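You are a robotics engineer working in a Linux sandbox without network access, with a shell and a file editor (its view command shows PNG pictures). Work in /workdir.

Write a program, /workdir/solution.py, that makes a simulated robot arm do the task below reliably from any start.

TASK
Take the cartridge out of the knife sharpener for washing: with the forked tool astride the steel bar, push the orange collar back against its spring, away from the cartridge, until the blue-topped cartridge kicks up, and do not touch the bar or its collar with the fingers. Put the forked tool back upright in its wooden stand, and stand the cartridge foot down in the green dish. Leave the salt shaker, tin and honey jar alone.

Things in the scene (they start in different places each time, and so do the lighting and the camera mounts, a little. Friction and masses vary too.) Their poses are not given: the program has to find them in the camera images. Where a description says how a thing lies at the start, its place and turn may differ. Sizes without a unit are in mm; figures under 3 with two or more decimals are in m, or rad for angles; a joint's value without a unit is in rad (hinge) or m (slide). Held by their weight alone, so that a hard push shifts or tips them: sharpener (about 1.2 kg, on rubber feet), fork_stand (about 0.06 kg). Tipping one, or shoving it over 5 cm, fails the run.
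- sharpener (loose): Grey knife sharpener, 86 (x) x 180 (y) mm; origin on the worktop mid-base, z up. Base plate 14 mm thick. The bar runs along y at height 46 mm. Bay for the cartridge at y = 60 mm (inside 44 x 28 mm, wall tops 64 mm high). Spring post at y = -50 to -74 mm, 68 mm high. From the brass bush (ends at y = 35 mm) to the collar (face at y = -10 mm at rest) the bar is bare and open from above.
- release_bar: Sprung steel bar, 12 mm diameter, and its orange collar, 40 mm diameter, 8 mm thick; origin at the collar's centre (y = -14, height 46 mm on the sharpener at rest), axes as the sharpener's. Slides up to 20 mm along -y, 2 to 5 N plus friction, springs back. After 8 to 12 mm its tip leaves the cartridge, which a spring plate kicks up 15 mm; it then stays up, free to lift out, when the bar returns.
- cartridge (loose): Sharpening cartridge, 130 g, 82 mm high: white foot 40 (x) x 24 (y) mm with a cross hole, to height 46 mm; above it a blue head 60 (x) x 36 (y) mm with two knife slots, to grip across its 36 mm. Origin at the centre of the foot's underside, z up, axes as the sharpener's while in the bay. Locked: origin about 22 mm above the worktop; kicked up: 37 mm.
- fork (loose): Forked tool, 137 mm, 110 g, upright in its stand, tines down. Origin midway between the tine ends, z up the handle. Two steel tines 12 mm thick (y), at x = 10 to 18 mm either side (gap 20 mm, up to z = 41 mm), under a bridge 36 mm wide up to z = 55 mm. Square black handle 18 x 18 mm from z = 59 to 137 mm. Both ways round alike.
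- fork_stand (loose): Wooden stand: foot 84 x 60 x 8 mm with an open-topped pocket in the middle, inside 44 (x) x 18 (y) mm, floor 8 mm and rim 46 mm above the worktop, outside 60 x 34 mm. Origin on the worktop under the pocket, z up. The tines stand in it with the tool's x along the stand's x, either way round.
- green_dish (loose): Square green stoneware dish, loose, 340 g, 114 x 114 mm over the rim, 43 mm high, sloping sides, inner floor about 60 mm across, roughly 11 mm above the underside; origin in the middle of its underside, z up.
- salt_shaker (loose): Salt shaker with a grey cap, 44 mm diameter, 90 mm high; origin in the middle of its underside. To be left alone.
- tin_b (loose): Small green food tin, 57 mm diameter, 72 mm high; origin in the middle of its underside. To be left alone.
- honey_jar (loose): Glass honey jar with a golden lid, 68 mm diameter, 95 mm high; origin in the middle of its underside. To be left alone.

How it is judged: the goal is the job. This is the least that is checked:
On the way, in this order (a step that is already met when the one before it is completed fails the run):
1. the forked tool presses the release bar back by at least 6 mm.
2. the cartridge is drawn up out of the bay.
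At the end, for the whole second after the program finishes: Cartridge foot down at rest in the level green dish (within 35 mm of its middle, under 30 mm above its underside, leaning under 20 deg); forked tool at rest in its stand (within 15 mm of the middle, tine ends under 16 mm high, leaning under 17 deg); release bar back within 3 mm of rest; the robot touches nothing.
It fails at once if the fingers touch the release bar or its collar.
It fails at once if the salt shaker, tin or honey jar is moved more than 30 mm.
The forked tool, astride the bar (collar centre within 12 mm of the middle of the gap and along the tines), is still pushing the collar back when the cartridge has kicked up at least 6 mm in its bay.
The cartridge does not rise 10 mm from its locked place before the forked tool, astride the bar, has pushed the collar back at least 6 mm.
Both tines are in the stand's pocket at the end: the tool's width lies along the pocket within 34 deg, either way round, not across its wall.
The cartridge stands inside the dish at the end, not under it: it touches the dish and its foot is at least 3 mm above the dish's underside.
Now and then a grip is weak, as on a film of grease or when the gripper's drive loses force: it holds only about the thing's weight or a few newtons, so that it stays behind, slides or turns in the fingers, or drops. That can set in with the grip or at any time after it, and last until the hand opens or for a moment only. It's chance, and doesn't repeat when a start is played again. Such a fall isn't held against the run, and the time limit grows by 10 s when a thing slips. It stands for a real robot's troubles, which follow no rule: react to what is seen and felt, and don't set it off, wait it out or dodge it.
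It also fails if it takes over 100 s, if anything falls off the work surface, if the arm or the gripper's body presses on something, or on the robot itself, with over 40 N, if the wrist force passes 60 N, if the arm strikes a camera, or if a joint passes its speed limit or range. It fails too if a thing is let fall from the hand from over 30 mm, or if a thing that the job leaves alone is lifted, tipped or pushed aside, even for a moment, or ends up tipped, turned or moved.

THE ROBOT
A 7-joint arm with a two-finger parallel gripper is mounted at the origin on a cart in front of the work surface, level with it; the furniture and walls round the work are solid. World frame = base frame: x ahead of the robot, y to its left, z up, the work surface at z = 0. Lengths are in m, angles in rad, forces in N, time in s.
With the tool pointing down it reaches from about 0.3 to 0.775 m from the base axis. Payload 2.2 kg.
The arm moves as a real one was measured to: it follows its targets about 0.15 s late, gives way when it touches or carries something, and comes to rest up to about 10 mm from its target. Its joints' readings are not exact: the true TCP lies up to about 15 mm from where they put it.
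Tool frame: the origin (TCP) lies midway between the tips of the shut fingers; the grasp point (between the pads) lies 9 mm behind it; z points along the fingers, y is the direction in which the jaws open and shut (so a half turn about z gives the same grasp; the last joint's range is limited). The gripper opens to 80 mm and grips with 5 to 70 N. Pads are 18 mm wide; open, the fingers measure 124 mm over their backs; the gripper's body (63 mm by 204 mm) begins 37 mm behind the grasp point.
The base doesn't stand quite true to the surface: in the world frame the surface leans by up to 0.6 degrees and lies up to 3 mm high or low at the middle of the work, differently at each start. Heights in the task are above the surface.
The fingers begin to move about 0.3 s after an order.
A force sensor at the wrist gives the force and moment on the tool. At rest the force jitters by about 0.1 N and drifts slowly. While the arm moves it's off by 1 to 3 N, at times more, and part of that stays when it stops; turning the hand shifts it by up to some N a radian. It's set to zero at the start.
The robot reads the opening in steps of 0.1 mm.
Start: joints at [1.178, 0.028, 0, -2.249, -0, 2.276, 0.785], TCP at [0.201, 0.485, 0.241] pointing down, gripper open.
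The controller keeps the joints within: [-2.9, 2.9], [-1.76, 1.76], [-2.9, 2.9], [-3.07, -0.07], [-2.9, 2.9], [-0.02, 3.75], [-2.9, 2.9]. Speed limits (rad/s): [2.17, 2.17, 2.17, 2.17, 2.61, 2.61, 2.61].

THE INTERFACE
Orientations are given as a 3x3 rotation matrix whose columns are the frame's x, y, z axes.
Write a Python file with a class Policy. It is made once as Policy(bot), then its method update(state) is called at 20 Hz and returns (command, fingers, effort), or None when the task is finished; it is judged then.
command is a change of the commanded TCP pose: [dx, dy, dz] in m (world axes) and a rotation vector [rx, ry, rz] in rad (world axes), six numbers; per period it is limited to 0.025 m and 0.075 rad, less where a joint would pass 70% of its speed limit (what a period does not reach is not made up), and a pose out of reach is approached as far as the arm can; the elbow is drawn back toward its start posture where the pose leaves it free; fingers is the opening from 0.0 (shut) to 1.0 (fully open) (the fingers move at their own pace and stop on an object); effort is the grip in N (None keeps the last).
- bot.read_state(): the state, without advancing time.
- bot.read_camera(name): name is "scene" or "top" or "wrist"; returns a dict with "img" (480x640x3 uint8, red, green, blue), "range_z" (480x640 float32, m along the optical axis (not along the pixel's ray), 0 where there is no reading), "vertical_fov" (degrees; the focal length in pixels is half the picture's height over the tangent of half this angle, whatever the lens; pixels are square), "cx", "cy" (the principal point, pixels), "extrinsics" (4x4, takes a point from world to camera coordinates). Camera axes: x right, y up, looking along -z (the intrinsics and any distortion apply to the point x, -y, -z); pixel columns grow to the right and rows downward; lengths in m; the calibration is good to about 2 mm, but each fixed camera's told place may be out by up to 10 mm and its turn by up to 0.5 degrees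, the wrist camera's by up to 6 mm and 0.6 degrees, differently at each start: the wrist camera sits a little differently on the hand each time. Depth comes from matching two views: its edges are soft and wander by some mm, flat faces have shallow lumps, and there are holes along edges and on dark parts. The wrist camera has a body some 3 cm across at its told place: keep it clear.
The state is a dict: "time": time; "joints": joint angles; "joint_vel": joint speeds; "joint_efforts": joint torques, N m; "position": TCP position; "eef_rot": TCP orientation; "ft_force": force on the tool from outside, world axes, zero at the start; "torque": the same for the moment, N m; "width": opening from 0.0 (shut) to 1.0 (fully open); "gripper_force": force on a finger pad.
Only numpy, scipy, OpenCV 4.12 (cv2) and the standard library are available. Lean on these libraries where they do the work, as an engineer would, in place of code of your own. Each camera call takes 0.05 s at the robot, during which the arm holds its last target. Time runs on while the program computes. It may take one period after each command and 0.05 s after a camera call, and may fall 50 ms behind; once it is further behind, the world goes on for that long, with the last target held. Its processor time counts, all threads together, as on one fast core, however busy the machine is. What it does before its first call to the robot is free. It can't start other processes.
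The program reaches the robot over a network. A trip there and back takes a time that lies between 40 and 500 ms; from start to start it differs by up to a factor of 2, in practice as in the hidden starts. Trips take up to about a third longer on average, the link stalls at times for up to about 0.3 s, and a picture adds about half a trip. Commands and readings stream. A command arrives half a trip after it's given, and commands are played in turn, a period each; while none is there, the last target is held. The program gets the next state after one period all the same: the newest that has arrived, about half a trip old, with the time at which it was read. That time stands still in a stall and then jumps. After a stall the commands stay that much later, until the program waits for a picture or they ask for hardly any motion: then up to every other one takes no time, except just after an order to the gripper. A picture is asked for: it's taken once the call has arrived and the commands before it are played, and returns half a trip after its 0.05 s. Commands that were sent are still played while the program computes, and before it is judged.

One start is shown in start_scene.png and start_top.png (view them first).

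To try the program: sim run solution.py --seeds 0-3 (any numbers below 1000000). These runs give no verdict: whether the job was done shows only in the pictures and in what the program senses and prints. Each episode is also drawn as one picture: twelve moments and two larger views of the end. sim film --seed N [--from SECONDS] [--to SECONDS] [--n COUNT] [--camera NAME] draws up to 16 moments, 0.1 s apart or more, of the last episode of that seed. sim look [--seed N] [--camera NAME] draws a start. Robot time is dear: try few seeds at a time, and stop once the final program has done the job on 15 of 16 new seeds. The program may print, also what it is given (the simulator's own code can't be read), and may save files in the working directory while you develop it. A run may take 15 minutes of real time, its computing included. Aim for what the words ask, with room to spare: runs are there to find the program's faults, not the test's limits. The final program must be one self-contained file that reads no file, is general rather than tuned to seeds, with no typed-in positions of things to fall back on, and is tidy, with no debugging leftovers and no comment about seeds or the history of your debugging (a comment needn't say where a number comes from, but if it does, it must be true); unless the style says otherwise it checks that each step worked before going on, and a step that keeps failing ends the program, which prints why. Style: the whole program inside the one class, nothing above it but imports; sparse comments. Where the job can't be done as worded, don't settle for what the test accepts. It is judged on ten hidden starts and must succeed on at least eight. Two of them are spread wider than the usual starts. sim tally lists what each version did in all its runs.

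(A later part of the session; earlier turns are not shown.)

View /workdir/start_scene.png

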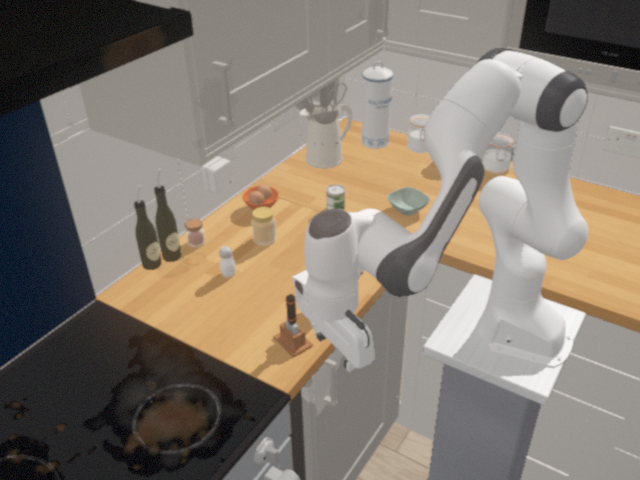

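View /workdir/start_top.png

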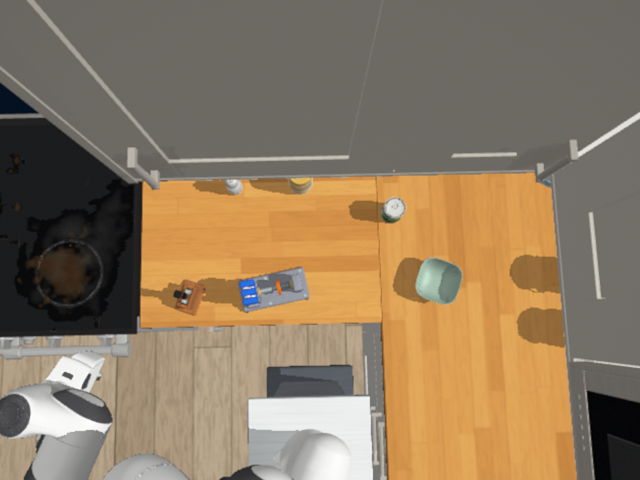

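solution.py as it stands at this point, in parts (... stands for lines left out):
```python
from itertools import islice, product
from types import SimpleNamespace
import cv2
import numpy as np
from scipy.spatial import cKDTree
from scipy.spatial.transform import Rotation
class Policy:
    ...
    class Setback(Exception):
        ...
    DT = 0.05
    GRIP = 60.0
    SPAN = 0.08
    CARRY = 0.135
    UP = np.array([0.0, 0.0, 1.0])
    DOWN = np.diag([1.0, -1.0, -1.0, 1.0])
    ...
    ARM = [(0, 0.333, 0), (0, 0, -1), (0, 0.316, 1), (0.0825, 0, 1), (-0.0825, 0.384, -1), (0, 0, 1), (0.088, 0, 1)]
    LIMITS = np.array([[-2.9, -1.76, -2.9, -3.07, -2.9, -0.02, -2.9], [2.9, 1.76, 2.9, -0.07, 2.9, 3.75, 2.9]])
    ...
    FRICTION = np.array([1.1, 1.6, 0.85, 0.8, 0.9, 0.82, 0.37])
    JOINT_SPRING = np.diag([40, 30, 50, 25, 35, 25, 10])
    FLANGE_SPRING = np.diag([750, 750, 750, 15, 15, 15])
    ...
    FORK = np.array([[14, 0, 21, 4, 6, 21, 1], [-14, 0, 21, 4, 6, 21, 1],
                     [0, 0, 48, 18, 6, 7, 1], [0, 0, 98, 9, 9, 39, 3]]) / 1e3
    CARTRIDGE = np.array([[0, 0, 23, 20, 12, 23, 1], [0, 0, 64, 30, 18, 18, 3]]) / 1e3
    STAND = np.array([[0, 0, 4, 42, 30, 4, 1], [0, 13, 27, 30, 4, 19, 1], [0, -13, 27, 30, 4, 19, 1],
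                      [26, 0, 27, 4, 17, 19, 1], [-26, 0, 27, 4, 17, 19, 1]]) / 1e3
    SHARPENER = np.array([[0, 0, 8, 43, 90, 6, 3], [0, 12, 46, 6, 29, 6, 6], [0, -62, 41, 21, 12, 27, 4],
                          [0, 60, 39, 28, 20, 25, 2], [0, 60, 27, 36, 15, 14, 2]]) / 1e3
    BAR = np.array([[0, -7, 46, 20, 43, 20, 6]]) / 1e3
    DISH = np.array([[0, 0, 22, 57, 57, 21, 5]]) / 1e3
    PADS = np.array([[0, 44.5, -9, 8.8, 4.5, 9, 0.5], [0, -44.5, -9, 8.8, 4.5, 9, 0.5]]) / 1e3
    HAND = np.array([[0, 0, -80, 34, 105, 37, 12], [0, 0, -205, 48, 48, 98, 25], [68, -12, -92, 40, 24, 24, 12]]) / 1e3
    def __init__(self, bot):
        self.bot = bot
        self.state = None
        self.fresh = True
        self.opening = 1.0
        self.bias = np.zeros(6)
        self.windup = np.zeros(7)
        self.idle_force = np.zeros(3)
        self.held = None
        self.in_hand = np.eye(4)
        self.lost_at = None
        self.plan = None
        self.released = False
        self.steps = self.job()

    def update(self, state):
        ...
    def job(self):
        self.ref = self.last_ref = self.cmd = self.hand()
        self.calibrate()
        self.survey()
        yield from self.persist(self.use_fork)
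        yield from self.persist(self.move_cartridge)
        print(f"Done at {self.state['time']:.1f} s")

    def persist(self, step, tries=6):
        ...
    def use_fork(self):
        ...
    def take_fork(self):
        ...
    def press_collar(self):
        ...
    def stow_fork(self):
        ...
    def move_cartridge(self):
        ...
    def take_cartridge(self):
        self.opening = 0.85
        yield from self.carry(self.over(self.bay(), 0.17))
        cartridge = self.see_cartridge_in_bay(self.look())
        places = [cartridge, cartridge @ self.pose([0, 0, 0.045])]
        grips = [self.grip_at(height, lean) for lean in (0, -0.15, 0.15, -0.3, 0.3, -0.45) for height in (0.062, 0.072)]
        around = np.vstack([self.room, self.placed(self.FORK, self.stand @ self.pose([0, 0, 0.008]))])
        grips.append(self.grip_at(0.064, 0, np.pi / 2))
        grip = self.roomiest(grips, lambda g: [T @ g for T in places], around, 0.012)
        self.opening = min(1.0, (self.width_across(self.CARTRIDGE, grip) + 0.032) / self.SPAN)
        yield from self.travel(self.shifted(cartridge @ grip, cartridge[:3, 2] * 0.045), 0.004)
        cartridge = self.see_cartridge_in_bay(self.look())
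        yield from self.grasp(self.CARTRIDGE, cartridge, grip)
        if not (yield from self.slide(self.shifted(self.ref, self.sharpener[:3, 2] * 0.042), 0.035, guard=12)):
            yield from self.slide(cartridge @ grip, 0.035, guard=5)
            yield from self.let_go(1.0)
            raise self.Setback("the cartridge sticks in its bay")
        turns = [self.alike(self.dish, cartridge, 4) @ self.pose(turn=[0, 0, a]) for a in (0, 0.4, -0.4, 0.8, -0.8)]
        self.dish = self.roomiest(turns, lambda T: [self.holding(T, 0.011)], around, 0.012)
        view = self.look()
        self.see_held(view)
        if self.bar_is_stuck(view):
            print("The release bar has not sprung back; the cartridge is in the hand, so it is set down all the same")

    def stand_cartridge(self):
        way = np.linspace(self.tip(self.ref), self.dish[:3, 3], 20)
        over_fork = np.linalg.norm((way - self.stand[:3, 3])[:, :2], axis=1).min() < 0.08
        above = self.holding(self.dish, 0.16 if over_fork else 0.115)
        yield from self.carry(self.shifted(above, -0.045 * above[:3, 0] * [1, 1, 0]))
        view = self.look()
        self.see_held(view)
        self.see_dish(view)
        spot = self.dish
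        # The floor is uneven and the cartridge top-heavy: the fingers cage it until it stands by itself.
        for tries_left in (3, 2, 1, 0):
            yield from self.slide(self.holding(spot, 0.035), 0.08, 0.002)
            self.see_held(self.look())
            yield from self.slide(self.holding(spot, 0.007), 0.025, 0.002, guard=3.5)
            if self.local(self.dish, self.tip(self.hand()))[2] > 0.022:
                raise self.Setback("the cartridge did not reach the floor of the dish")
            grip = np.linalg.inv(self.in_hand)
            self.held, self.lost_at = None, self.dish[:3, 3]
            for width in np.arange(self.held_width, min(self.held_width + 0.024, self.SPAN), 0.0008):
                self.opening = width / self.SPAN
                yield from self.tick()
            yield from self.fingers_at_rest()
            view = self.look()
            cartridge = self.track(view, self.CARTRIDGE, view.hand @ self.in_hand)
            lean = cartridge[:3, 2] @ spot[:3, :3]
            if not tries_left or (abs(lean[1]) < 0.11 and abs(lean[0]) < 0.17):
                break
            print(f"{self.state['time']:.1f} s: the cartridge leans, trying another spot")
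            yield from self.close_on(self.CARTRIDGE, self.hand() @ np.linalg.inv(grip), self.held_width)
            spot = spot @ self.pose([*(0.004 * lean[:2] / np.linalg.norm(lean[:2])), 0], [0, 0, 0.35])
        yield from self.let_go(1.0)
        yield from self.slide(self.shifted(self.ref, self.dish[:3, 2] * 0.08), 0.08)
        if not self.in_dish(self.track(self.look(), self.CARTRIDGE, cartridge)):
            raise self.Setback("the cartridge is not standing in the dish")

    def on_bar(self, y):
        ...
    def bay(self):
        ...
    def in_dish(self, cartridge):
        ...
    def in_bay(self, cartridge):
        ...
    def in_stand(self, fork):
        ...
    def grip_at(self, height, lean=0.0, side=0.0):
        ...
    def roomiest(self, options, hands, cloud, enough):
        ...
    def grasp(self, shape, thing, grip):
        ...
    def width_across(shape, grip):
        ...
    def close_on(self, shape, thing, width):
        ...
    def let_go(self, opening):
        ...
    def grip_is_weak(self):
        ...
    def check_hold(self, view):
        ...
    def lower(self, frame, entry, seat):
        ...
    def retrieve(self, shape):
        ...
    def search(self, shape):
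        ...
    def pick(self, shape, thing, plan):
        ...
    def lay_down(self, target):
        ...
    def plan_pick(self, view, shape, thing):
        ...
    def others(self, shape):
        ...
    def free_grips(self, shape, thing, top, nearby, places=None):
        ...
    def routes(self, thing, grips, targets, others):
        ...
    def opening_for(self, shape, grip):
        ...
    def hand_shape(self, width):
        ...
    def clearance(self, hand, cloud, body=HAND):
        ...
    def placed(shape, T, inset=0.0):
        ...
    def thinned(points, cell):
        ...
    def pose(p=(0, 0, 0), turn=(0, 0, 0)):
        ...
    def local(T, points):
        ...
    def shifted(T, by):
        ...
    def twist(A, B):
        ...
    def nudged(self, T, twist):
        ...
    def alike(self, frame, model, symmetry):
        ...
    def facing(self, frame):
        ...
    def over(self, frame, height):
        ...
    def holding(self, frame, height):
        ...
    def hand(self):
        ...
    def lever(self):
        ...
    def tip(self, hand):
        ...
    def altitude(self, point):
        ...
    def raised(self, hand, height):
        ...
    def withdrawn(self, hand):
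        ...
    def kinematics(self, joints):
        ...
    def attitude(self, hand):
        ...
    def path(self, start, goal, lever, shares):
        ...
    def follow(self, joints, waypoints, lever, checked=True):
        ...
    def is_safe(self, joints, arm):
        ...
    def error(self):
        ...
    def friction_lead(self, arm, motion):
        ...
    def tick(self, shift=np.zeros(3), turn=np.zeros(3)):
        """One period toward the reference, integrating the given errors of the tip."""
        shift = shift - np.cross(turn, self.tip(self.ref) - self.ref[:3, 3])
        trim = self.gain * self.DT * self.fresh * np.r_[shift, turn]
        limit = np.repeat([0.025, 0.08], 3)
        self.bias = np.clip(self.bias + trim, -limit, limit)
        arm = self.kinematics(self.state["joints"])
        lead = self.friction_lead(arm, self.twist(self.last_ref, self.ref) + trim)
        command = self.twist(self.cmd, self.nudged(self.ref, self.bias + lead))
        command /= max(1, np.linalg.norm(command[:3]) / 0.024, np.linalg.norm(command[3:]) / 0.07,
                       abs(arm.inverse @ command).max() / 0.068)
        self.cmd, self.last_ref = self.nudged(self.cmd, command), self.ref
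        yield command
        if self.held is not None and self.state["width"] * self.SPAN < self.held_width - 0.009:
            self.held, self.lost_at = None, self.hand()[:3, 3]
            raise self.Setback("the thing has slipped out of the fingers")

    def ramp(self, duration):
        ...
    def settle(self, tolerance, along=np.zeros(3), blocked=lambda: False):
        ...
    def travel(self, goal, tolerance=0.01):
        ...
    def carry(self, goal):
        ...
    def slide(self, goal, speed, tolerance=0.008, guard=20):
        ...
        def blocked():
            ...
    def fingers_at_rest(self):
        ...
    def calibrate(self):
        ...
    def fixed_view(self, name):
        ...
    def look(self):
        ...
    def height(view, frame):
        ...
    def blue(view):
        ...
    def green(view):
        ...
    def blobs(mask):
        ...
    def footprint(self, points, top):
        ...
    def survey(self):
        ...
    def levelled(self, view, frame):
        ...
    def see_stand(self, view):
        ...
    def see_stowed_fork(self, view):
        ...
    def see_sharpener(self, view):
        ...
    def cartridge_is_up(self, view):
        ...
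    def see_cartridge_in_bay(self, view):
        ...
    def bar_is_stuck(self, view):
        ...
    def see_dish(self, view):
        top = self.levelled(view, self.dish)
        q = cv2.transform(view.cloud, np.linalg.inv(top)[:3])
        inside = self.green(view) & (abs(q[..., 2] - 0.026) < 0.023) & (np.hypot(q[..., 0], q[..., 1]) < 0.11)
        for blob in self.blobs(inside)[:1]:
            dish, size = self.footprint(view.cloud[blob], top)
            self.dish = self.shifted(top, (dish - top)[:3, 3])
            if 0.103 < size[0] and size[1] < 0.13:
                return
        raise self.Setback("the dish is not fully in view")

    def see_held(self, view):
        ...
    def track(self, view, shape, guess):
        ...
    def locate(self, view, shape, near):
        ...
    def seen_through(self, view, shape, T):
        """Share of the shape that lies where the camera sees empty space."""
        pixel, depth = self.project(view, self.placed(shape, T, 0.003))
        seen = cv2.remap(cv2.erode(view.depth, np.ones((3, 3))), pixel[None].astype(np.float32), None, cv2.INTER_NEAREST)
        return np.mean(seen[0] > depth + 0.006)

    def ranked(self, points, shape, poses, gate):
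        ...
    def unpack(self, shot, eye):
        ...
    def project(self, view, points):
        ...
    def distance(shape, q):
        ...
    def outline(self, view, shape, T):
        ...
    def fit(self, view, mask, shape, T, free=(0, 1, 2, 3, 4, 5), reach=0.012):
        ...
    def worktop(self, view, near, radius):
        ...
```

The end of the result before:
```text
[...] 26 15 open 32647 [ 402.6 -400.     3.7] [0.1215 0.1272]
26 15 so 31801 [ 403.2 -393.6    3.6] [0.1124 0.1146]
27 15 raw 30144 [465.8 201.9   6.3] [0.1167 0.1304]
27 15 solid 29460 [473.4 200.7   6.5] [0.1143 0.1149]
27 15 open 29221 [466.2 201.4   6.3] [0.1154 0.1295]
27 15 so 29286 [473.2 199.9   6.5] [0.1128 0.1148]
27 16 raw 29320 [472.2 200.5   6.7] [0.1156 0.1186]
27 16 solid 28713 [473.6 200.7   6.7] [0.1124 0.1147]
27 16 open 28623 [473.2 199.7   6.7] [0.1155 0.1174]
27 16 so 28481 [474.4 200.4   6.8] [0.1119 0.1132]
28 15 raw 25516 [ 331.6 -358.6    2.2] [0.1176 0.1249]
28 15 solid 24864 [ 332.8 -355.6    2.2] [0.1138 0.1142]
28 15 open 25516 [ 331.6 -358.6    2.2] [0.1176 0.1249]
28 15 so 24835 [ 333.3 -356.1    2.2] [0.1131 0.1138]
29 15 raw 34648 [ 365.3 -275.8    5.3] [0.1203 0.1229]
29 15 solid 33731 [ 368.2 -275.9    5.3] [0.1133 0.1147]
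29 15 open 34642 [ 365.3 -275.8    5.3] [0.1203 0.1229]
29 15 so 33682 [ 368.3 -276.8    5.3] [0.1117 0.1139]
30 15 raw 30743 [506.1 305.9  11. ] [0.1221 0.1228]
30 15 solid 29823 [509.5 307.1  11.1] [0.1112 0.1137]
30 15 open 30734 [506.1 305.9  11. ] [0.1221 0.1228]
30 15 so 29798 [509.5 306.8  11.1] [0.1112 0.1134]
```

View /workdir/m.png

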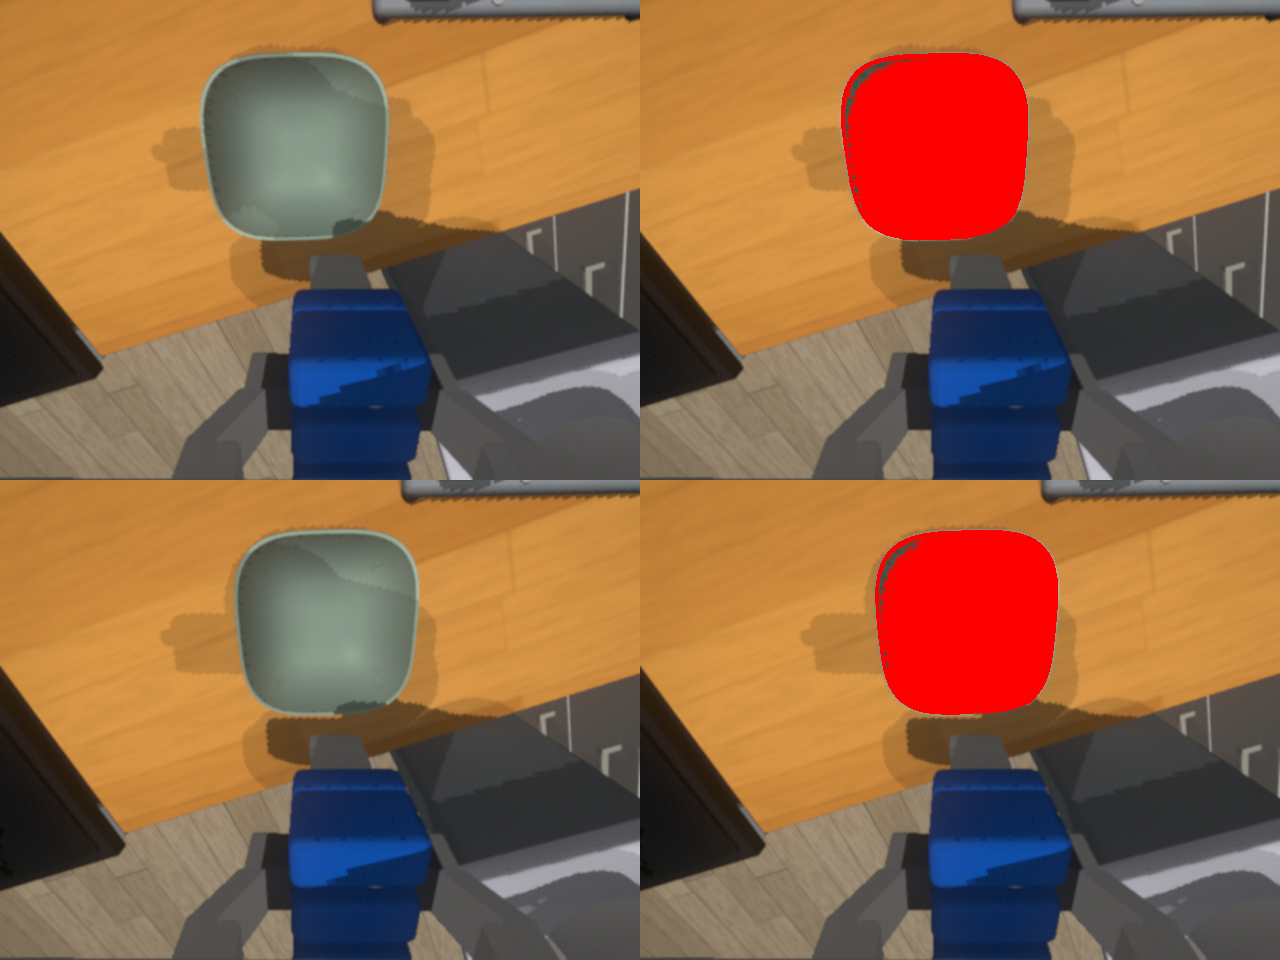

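```bash
cd /workdir && cp solution.py v13.py && python3 - <<'E'
s=open('solution.py').read()
def r(a,b):
    global s
    assert s.count(a)==1,a
    s=s.replace(a,b)
r("""        for blob in self.blobs(inside)[:1]:
""","""        for blob in self.blobs(inside & view.solid)[:1]:
""")
r("""        seen = cv2.remap(cv2.erode(view.depth, np.ones((3, 3))), pixel[None].astype(np.float32), None, cv2.INTER_NEAREST)
""","""        nearest = cv2.erode(view.depth, np.ones((3, 3)))
        seen = cv2.remap(nearest, pixel[None].astype(np.float32), None, cv2.INTER_NEAREST)
""")
r("""            grip = np.linalg.inv(self.in_hand)
            self.held, self.lost_at""","""            self.held, self.lost_at""")
r("self.hand() @ np.linalg.inv(grip), self.held_width)","self.hand() @ self.in_hand, self.held_width)")
r("""        self.in_hand = np.eye(4)
        self.lost_at""","""        self.held_width = 0.0
        self.in_hand = self.as_gripped = np.eye(4)
        self.lost_at""")
r("""        self.released = False
        self.steps""","""        self.released = False
        self.bar_stuck = False
        self.steps""")
r("""        if self.bar_is_stuck(view):
            print("The release bar has not sprung back; the cartridge is in the hand, so it is set down all the same")
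""","""        self.bar_stuck = self.bar_is_stuck(view)
""")
r("""        print(f"Done at""","""        if self.bar_stuck:
            raise self.Setback("the cartridge is in the dish, but the release bar did not spring back")
        print(f"Done at""")
open('solution.py','w').write(s)
E
awk 'length>120' solution.py; python3 -m pyflakes solution.py 2>&1 | head; sim run solution.py --seeds 200-203
```

```text
seed 200: ran (48.13 s, 1.73 s of it while the program computed)
  peaks (forces smoothed over 0.04 s; joint_speed as a share of its limit): {'wrist_N': 4.73, 'joint_speed': 0.29}
  printed:
    Done at 46.6 s
seed 201: ran (52.41 s, 1.88 s of it while the program computed)
  peaks (forces smoothed over 0.04 s; joint_speed as a share of its limit): {'wrist_N': 4.82, 'joint_speed': 0.32}
  printed:
    Done at 50.8 s
seed 202: ran (50.58 s, 1.88 s of it while the program computed)
  peaks (forces smoothed over 0.04 s; joint_speed as a share of its limit): {'wrist_N': 6.01, 'joint_speed': 0.43}
  printed:
    Done at 49.0 s
seed 203: ran (50.32 s, 1.55 s of it while the program computed)
  peaks (forces smoothed over 0.04 s; joint_speed as a share of its limit): {'wrist_N': 8.21, 'joint_speed': 0.22}
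  printed:
    Done at 48.8 s
seed 200 drawn, picture: /workdir/pics/film_40_200.png
seed 201 drawn, picture: /workdir/pics/film_40_201.png
seed 202 drawn, picture: /workdir/pics/film_40_202.png
seed 203 drawn, picture: /workdir/pics/film_40_203.png
4 run
```

View /workdir/pics/film_40_200.png

View /workdir/pics/film_40_203.png

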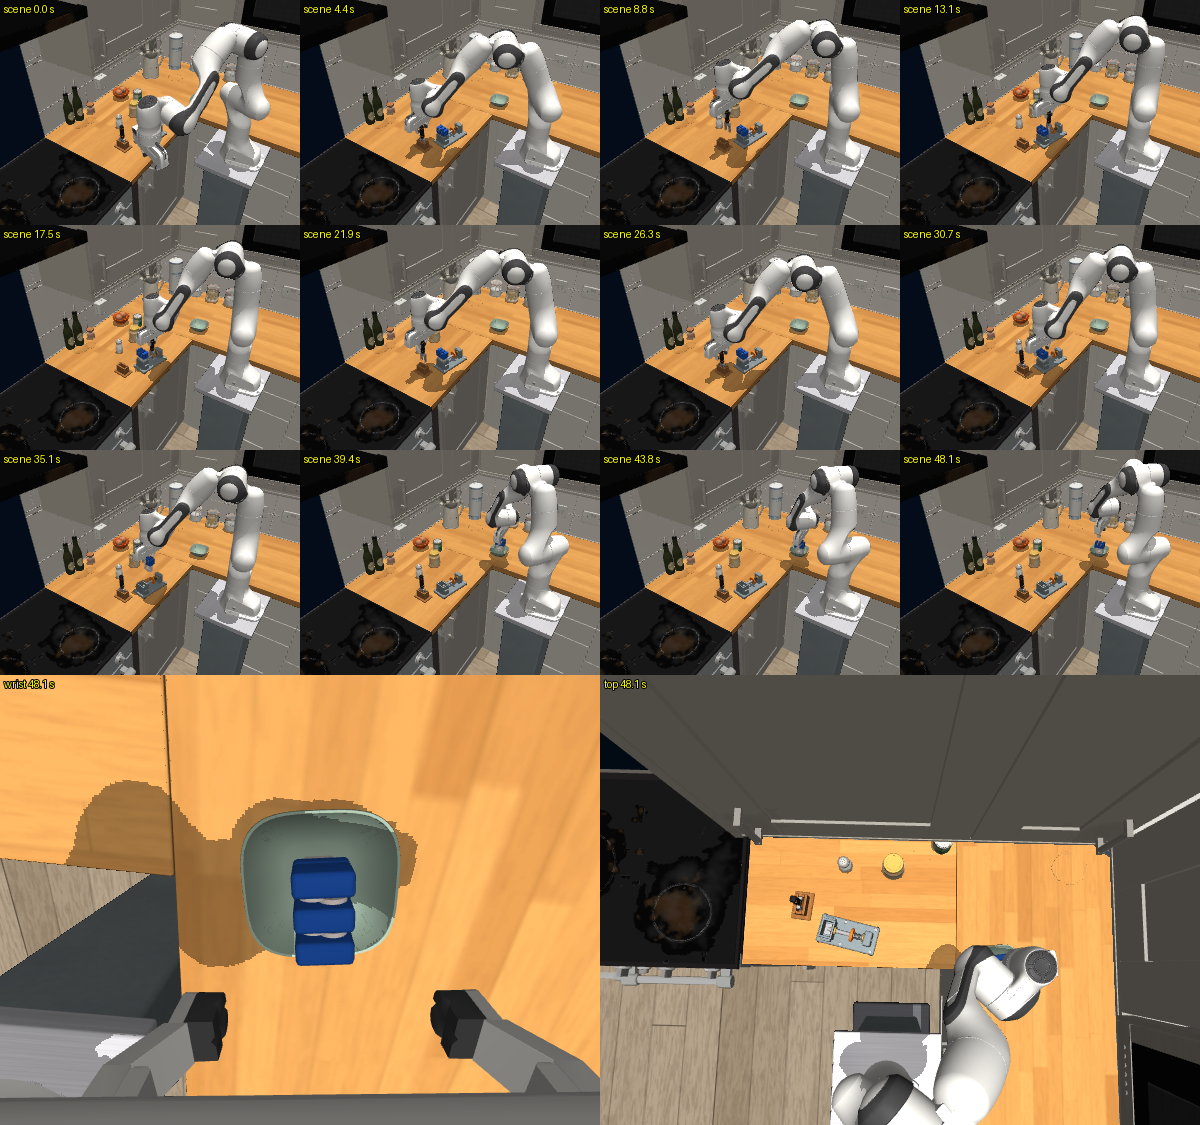

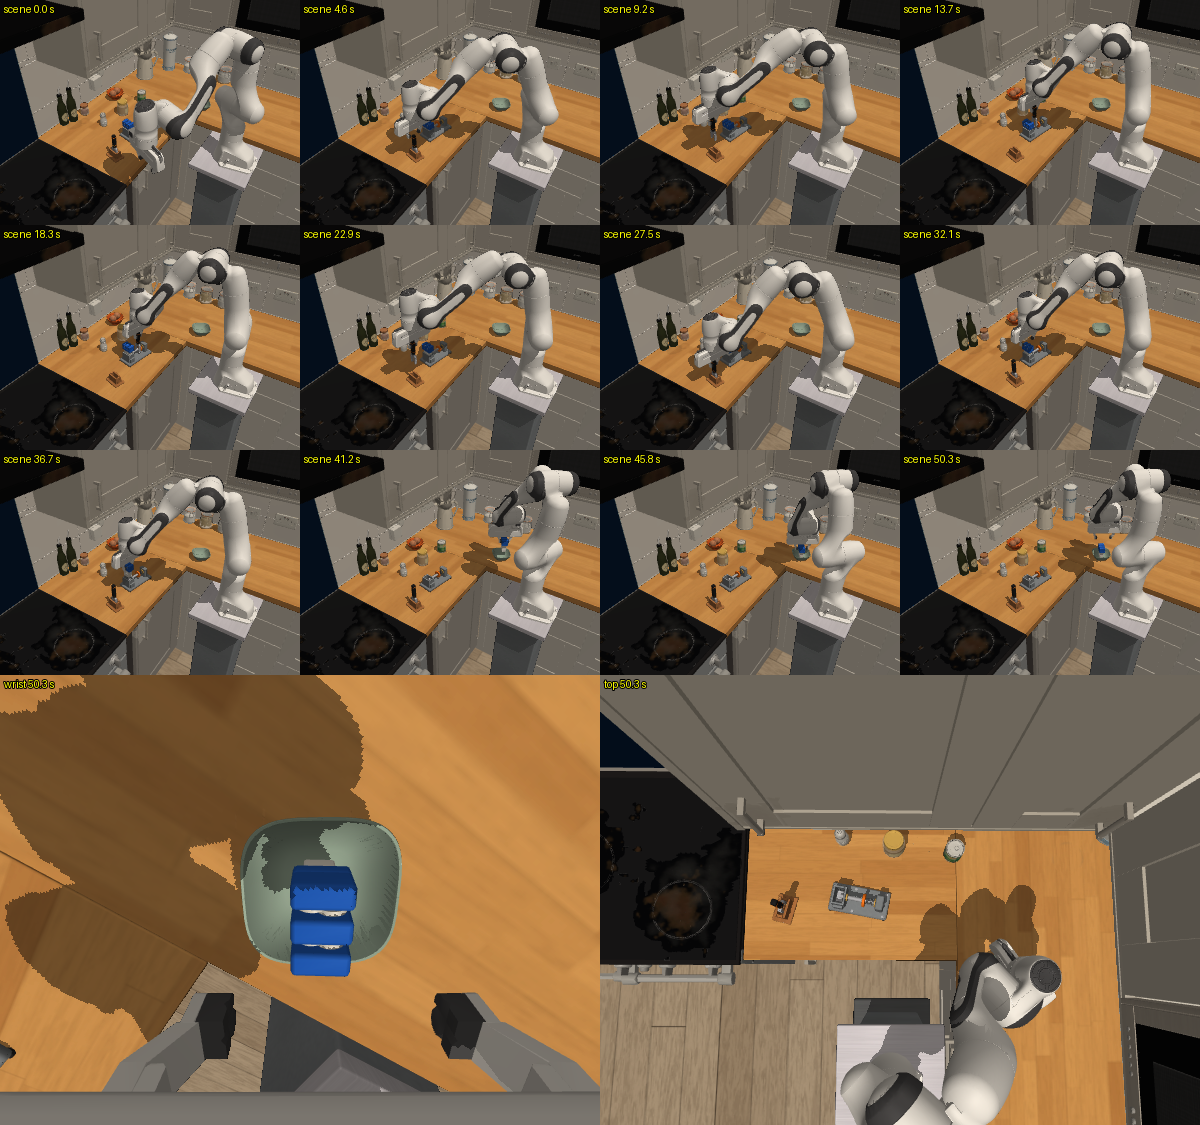

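```bash
cd /workdir && sim run solution.py --seeds 204-207
```

```text
seed 204: ran (50.28 s, 1.27 s of it while the program computed)
  peaks (forces smoothed over 0.04 s; joint_speed as a share of its limit): {'wrist_N': 5.44, 'joint_speed': 0.34}
  printed:
    Done at 48.6 s
seed 205: ran (53.86 s, 2.02 s of it while the program computed)
  peaks (forces smoothed over 0.04 s; joint_speed as a share of its limit): {'wrist_N': 10.93, 'joint_speed': 0.46}
  printed:
    Done at 52.3 s
seed 206: ran (49.18 s, 1.8 s of it while the program computed)
  peaks (forces smoothed over 0.04 s; joint_speed as a share of its limit): {'wrist_N': 5.82, 'joint_speed': 0.44}
  printed:
    Done at 47.6 s
seed 207: ran (62.78 s, 2.34 s of it while the program computed)
  peaks (forces smoothed over 0.04 s; joint_speed as a share of its limit): {'wrist_N': 4.22, 'joint_speed': 0.27}
  printed:
    8.1 s: the grip on the fork is weak
    Done at 61.2 s
seed 204 drawn, picture: /workdir/pics/film_44_204.png
seed 205 drawn, picture: /workdir/pics/film_44_205.png
seed 206 drawn, picture: /workdir/pics/film_44_206.png
seed 207 drawn, picture: /workdir/pics/film_44_207.png
4 run
```

```bash
cd /workdir && sim run solution.py --seeds 208-211
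```

```text
seed 208: ran (46.53 s, 1.91 s of it while the program computed)
  peaks (forces smoothed over 0.04 s; joint_speed as a share of its limit): {'wrist_N': 8.6, 'joint_speed': 0.23}
  printed:
    Done at 45.0 s
seed 209: ran (74.38 s, 2.62 s of it while the program computed)
  peaks (forces smoothed over 0.04 s; joint_speed as a share of its limit): {'wrist_N': 4.68, 'joint_speed': 0.44}
  printed:
    9.5 s: the thing has slipped out of the fingers
    12.0 s: the fallen thing lies where the hand cannot pick it up
    52.0 s: the thing has slipped out of the fingers
    Done at 72.8 s
seed 210: ran (51.73 s, 1.46 s of it while the program computed)
  peaks (forces smoothed over 0.04 s; joint_speed as a share of its limit): {'wrist_N': 5.97, 'joint_speed': 0.34}
  printed:
    Done at 50.1 s
seed 211: ran (49.05 s, 1.38 s of it while the program computed)
  peaks (forces smoothed over 0.04 s; joint_speed as a share of its limit): {'wrist_N': 4.39, 'joint_speed': 0.28}
  printed:
    Done at 47.5 s
seed 208 drawn, picture: /workdir/pics/film_48_208.png
seed 209 drawn, picture: /workdir/pics/film_48_209.png
seed 210 drawn, picture: /workdir/pics/film_48_210.png
seed 211 drawn, picture: /workdir/pics/film_48_211.png
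4 run
```

```bash
cd /workdir && sim film --seed 209 --from 8 --to 23 --n 16 --camera wrist; sim film --seed 209 --from 50 --to 74 --n 16 --camera wrist; sim tally | tail -2
```

View /workdir/pics/film_48_209.png

```text
picture: /workdir/pics/part_6_209.png
picture: /workdir/pics/part_7_209.png
version 13, dev.py: 6 runs, on seeds 100-105; peak wrist force 7 N, highest fall 0 mm, largest shift of a thing to be left alone 0 mm
version 14, solution.py as it stands: 12 runs, on seeds 200-211; peak wrist force 11 N, highest fall 0 mm, largest shift of a thing to be left alone 1 mm
```

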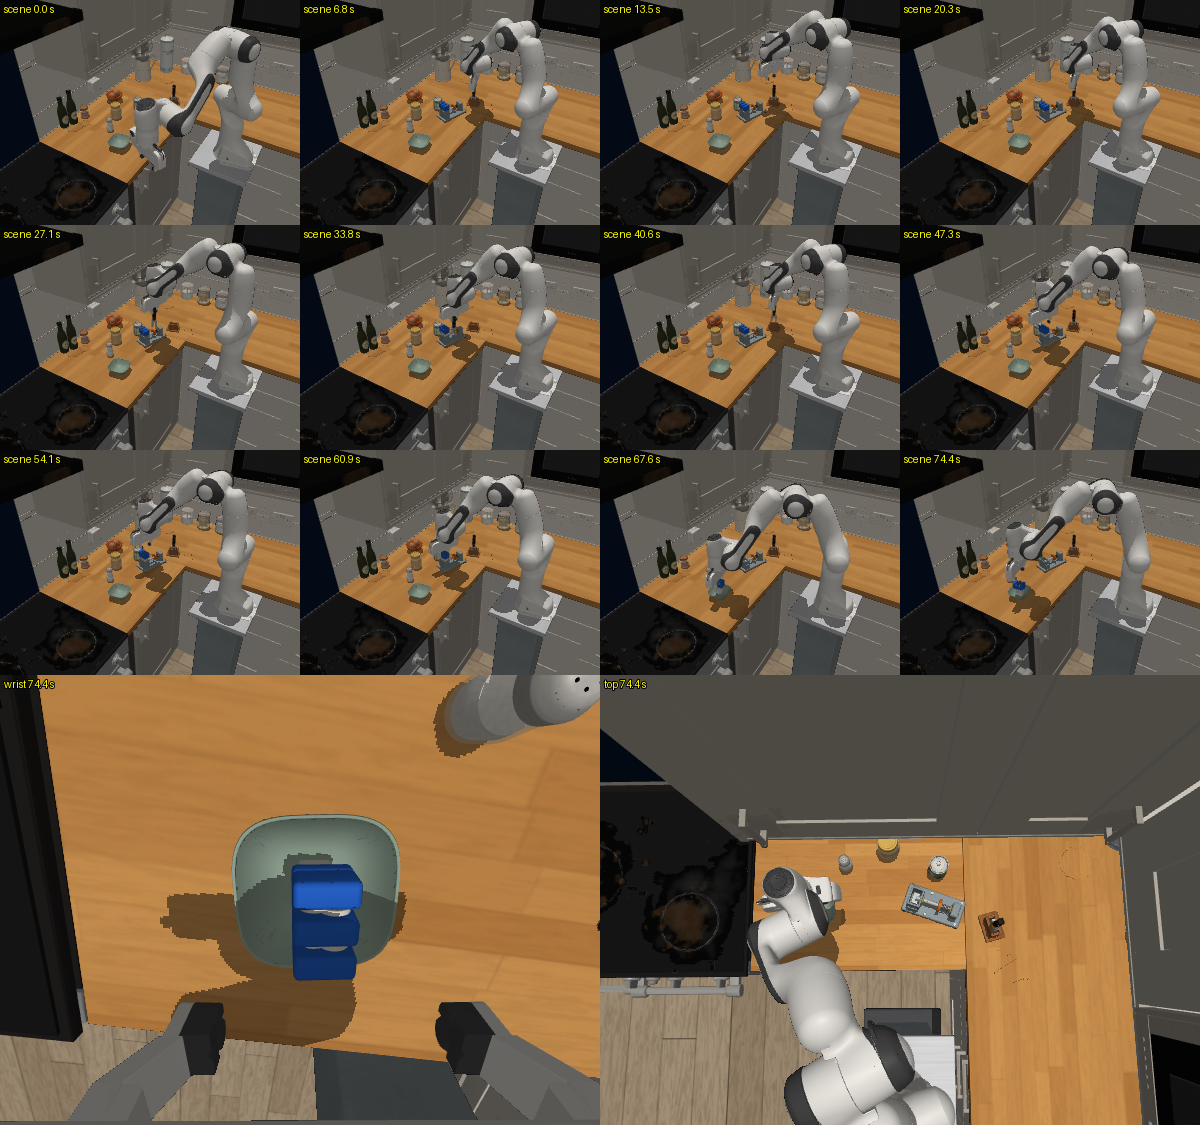

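View /workdir/pics/part_6_209.png

```bash
cd /workdir && python3 - <<'E'
import cv2,glob,numpy as np
fs=sorted(glob.glob('pics/film_*_2[01]?.png'),key=lambda f:f[-7:]);o=[]
for f in fs:
    im=cv2.imread(f);c=np.hstack([im[790:1090,700:1130],im[790:1100,170:470][:300]]).copy()
    cv2.putText(c,f[-7:-4],(5,25),0,.8,(255,255,255),2);o.append(c)
cv2.imwrite('m.png',np.vstack([np.hstack(o[i:i+3]) for i in range(0,12,3)]))
E
sim --help; sim tally --help
```

View /workdir/m.png

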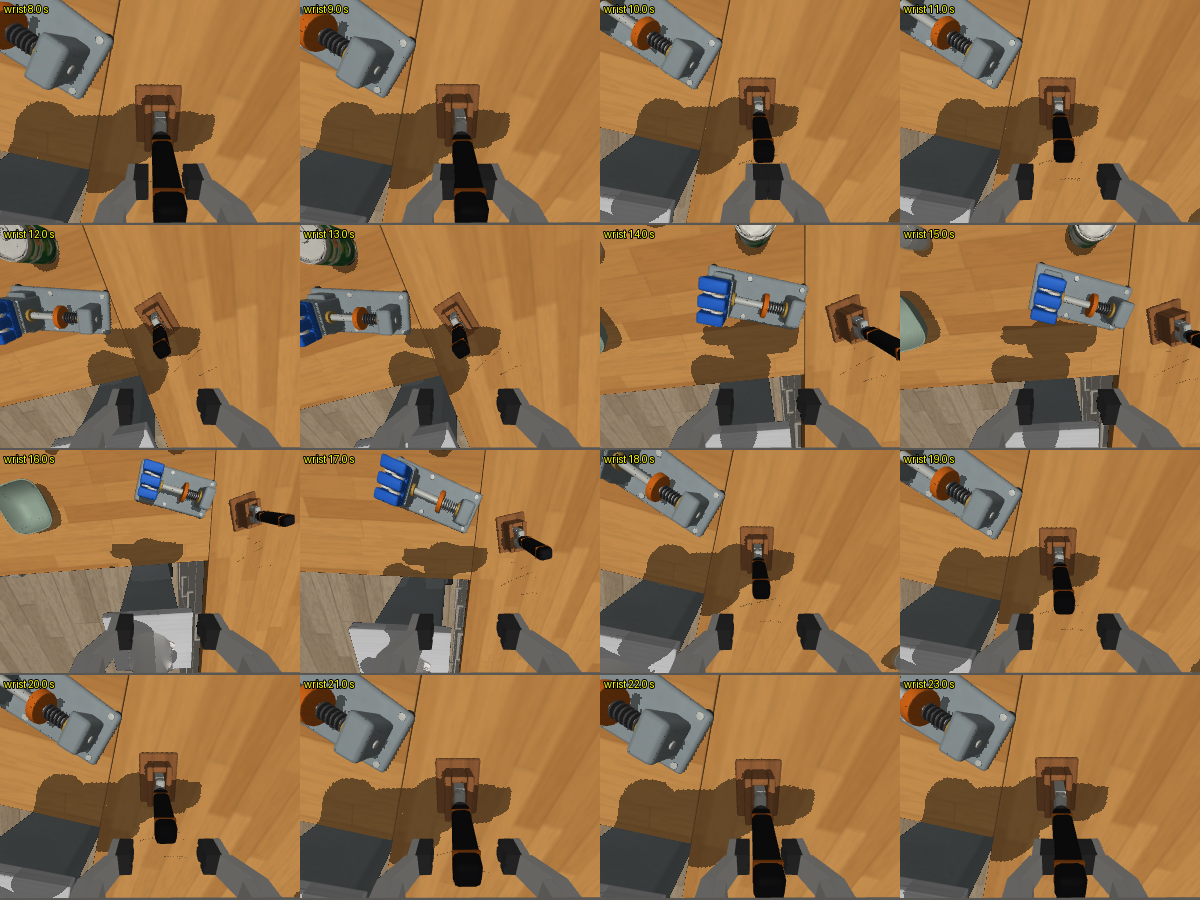

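```text
usage: sim [-h] {run,look,film,tally} ...

positional arguments:
  {run,look,film,tally}

options:
  -h, --help            show this help message and exit
usage: sim tally [-h] [program]

positional arguments:
  program

options:
  -h, --help  show this help message and exit
```

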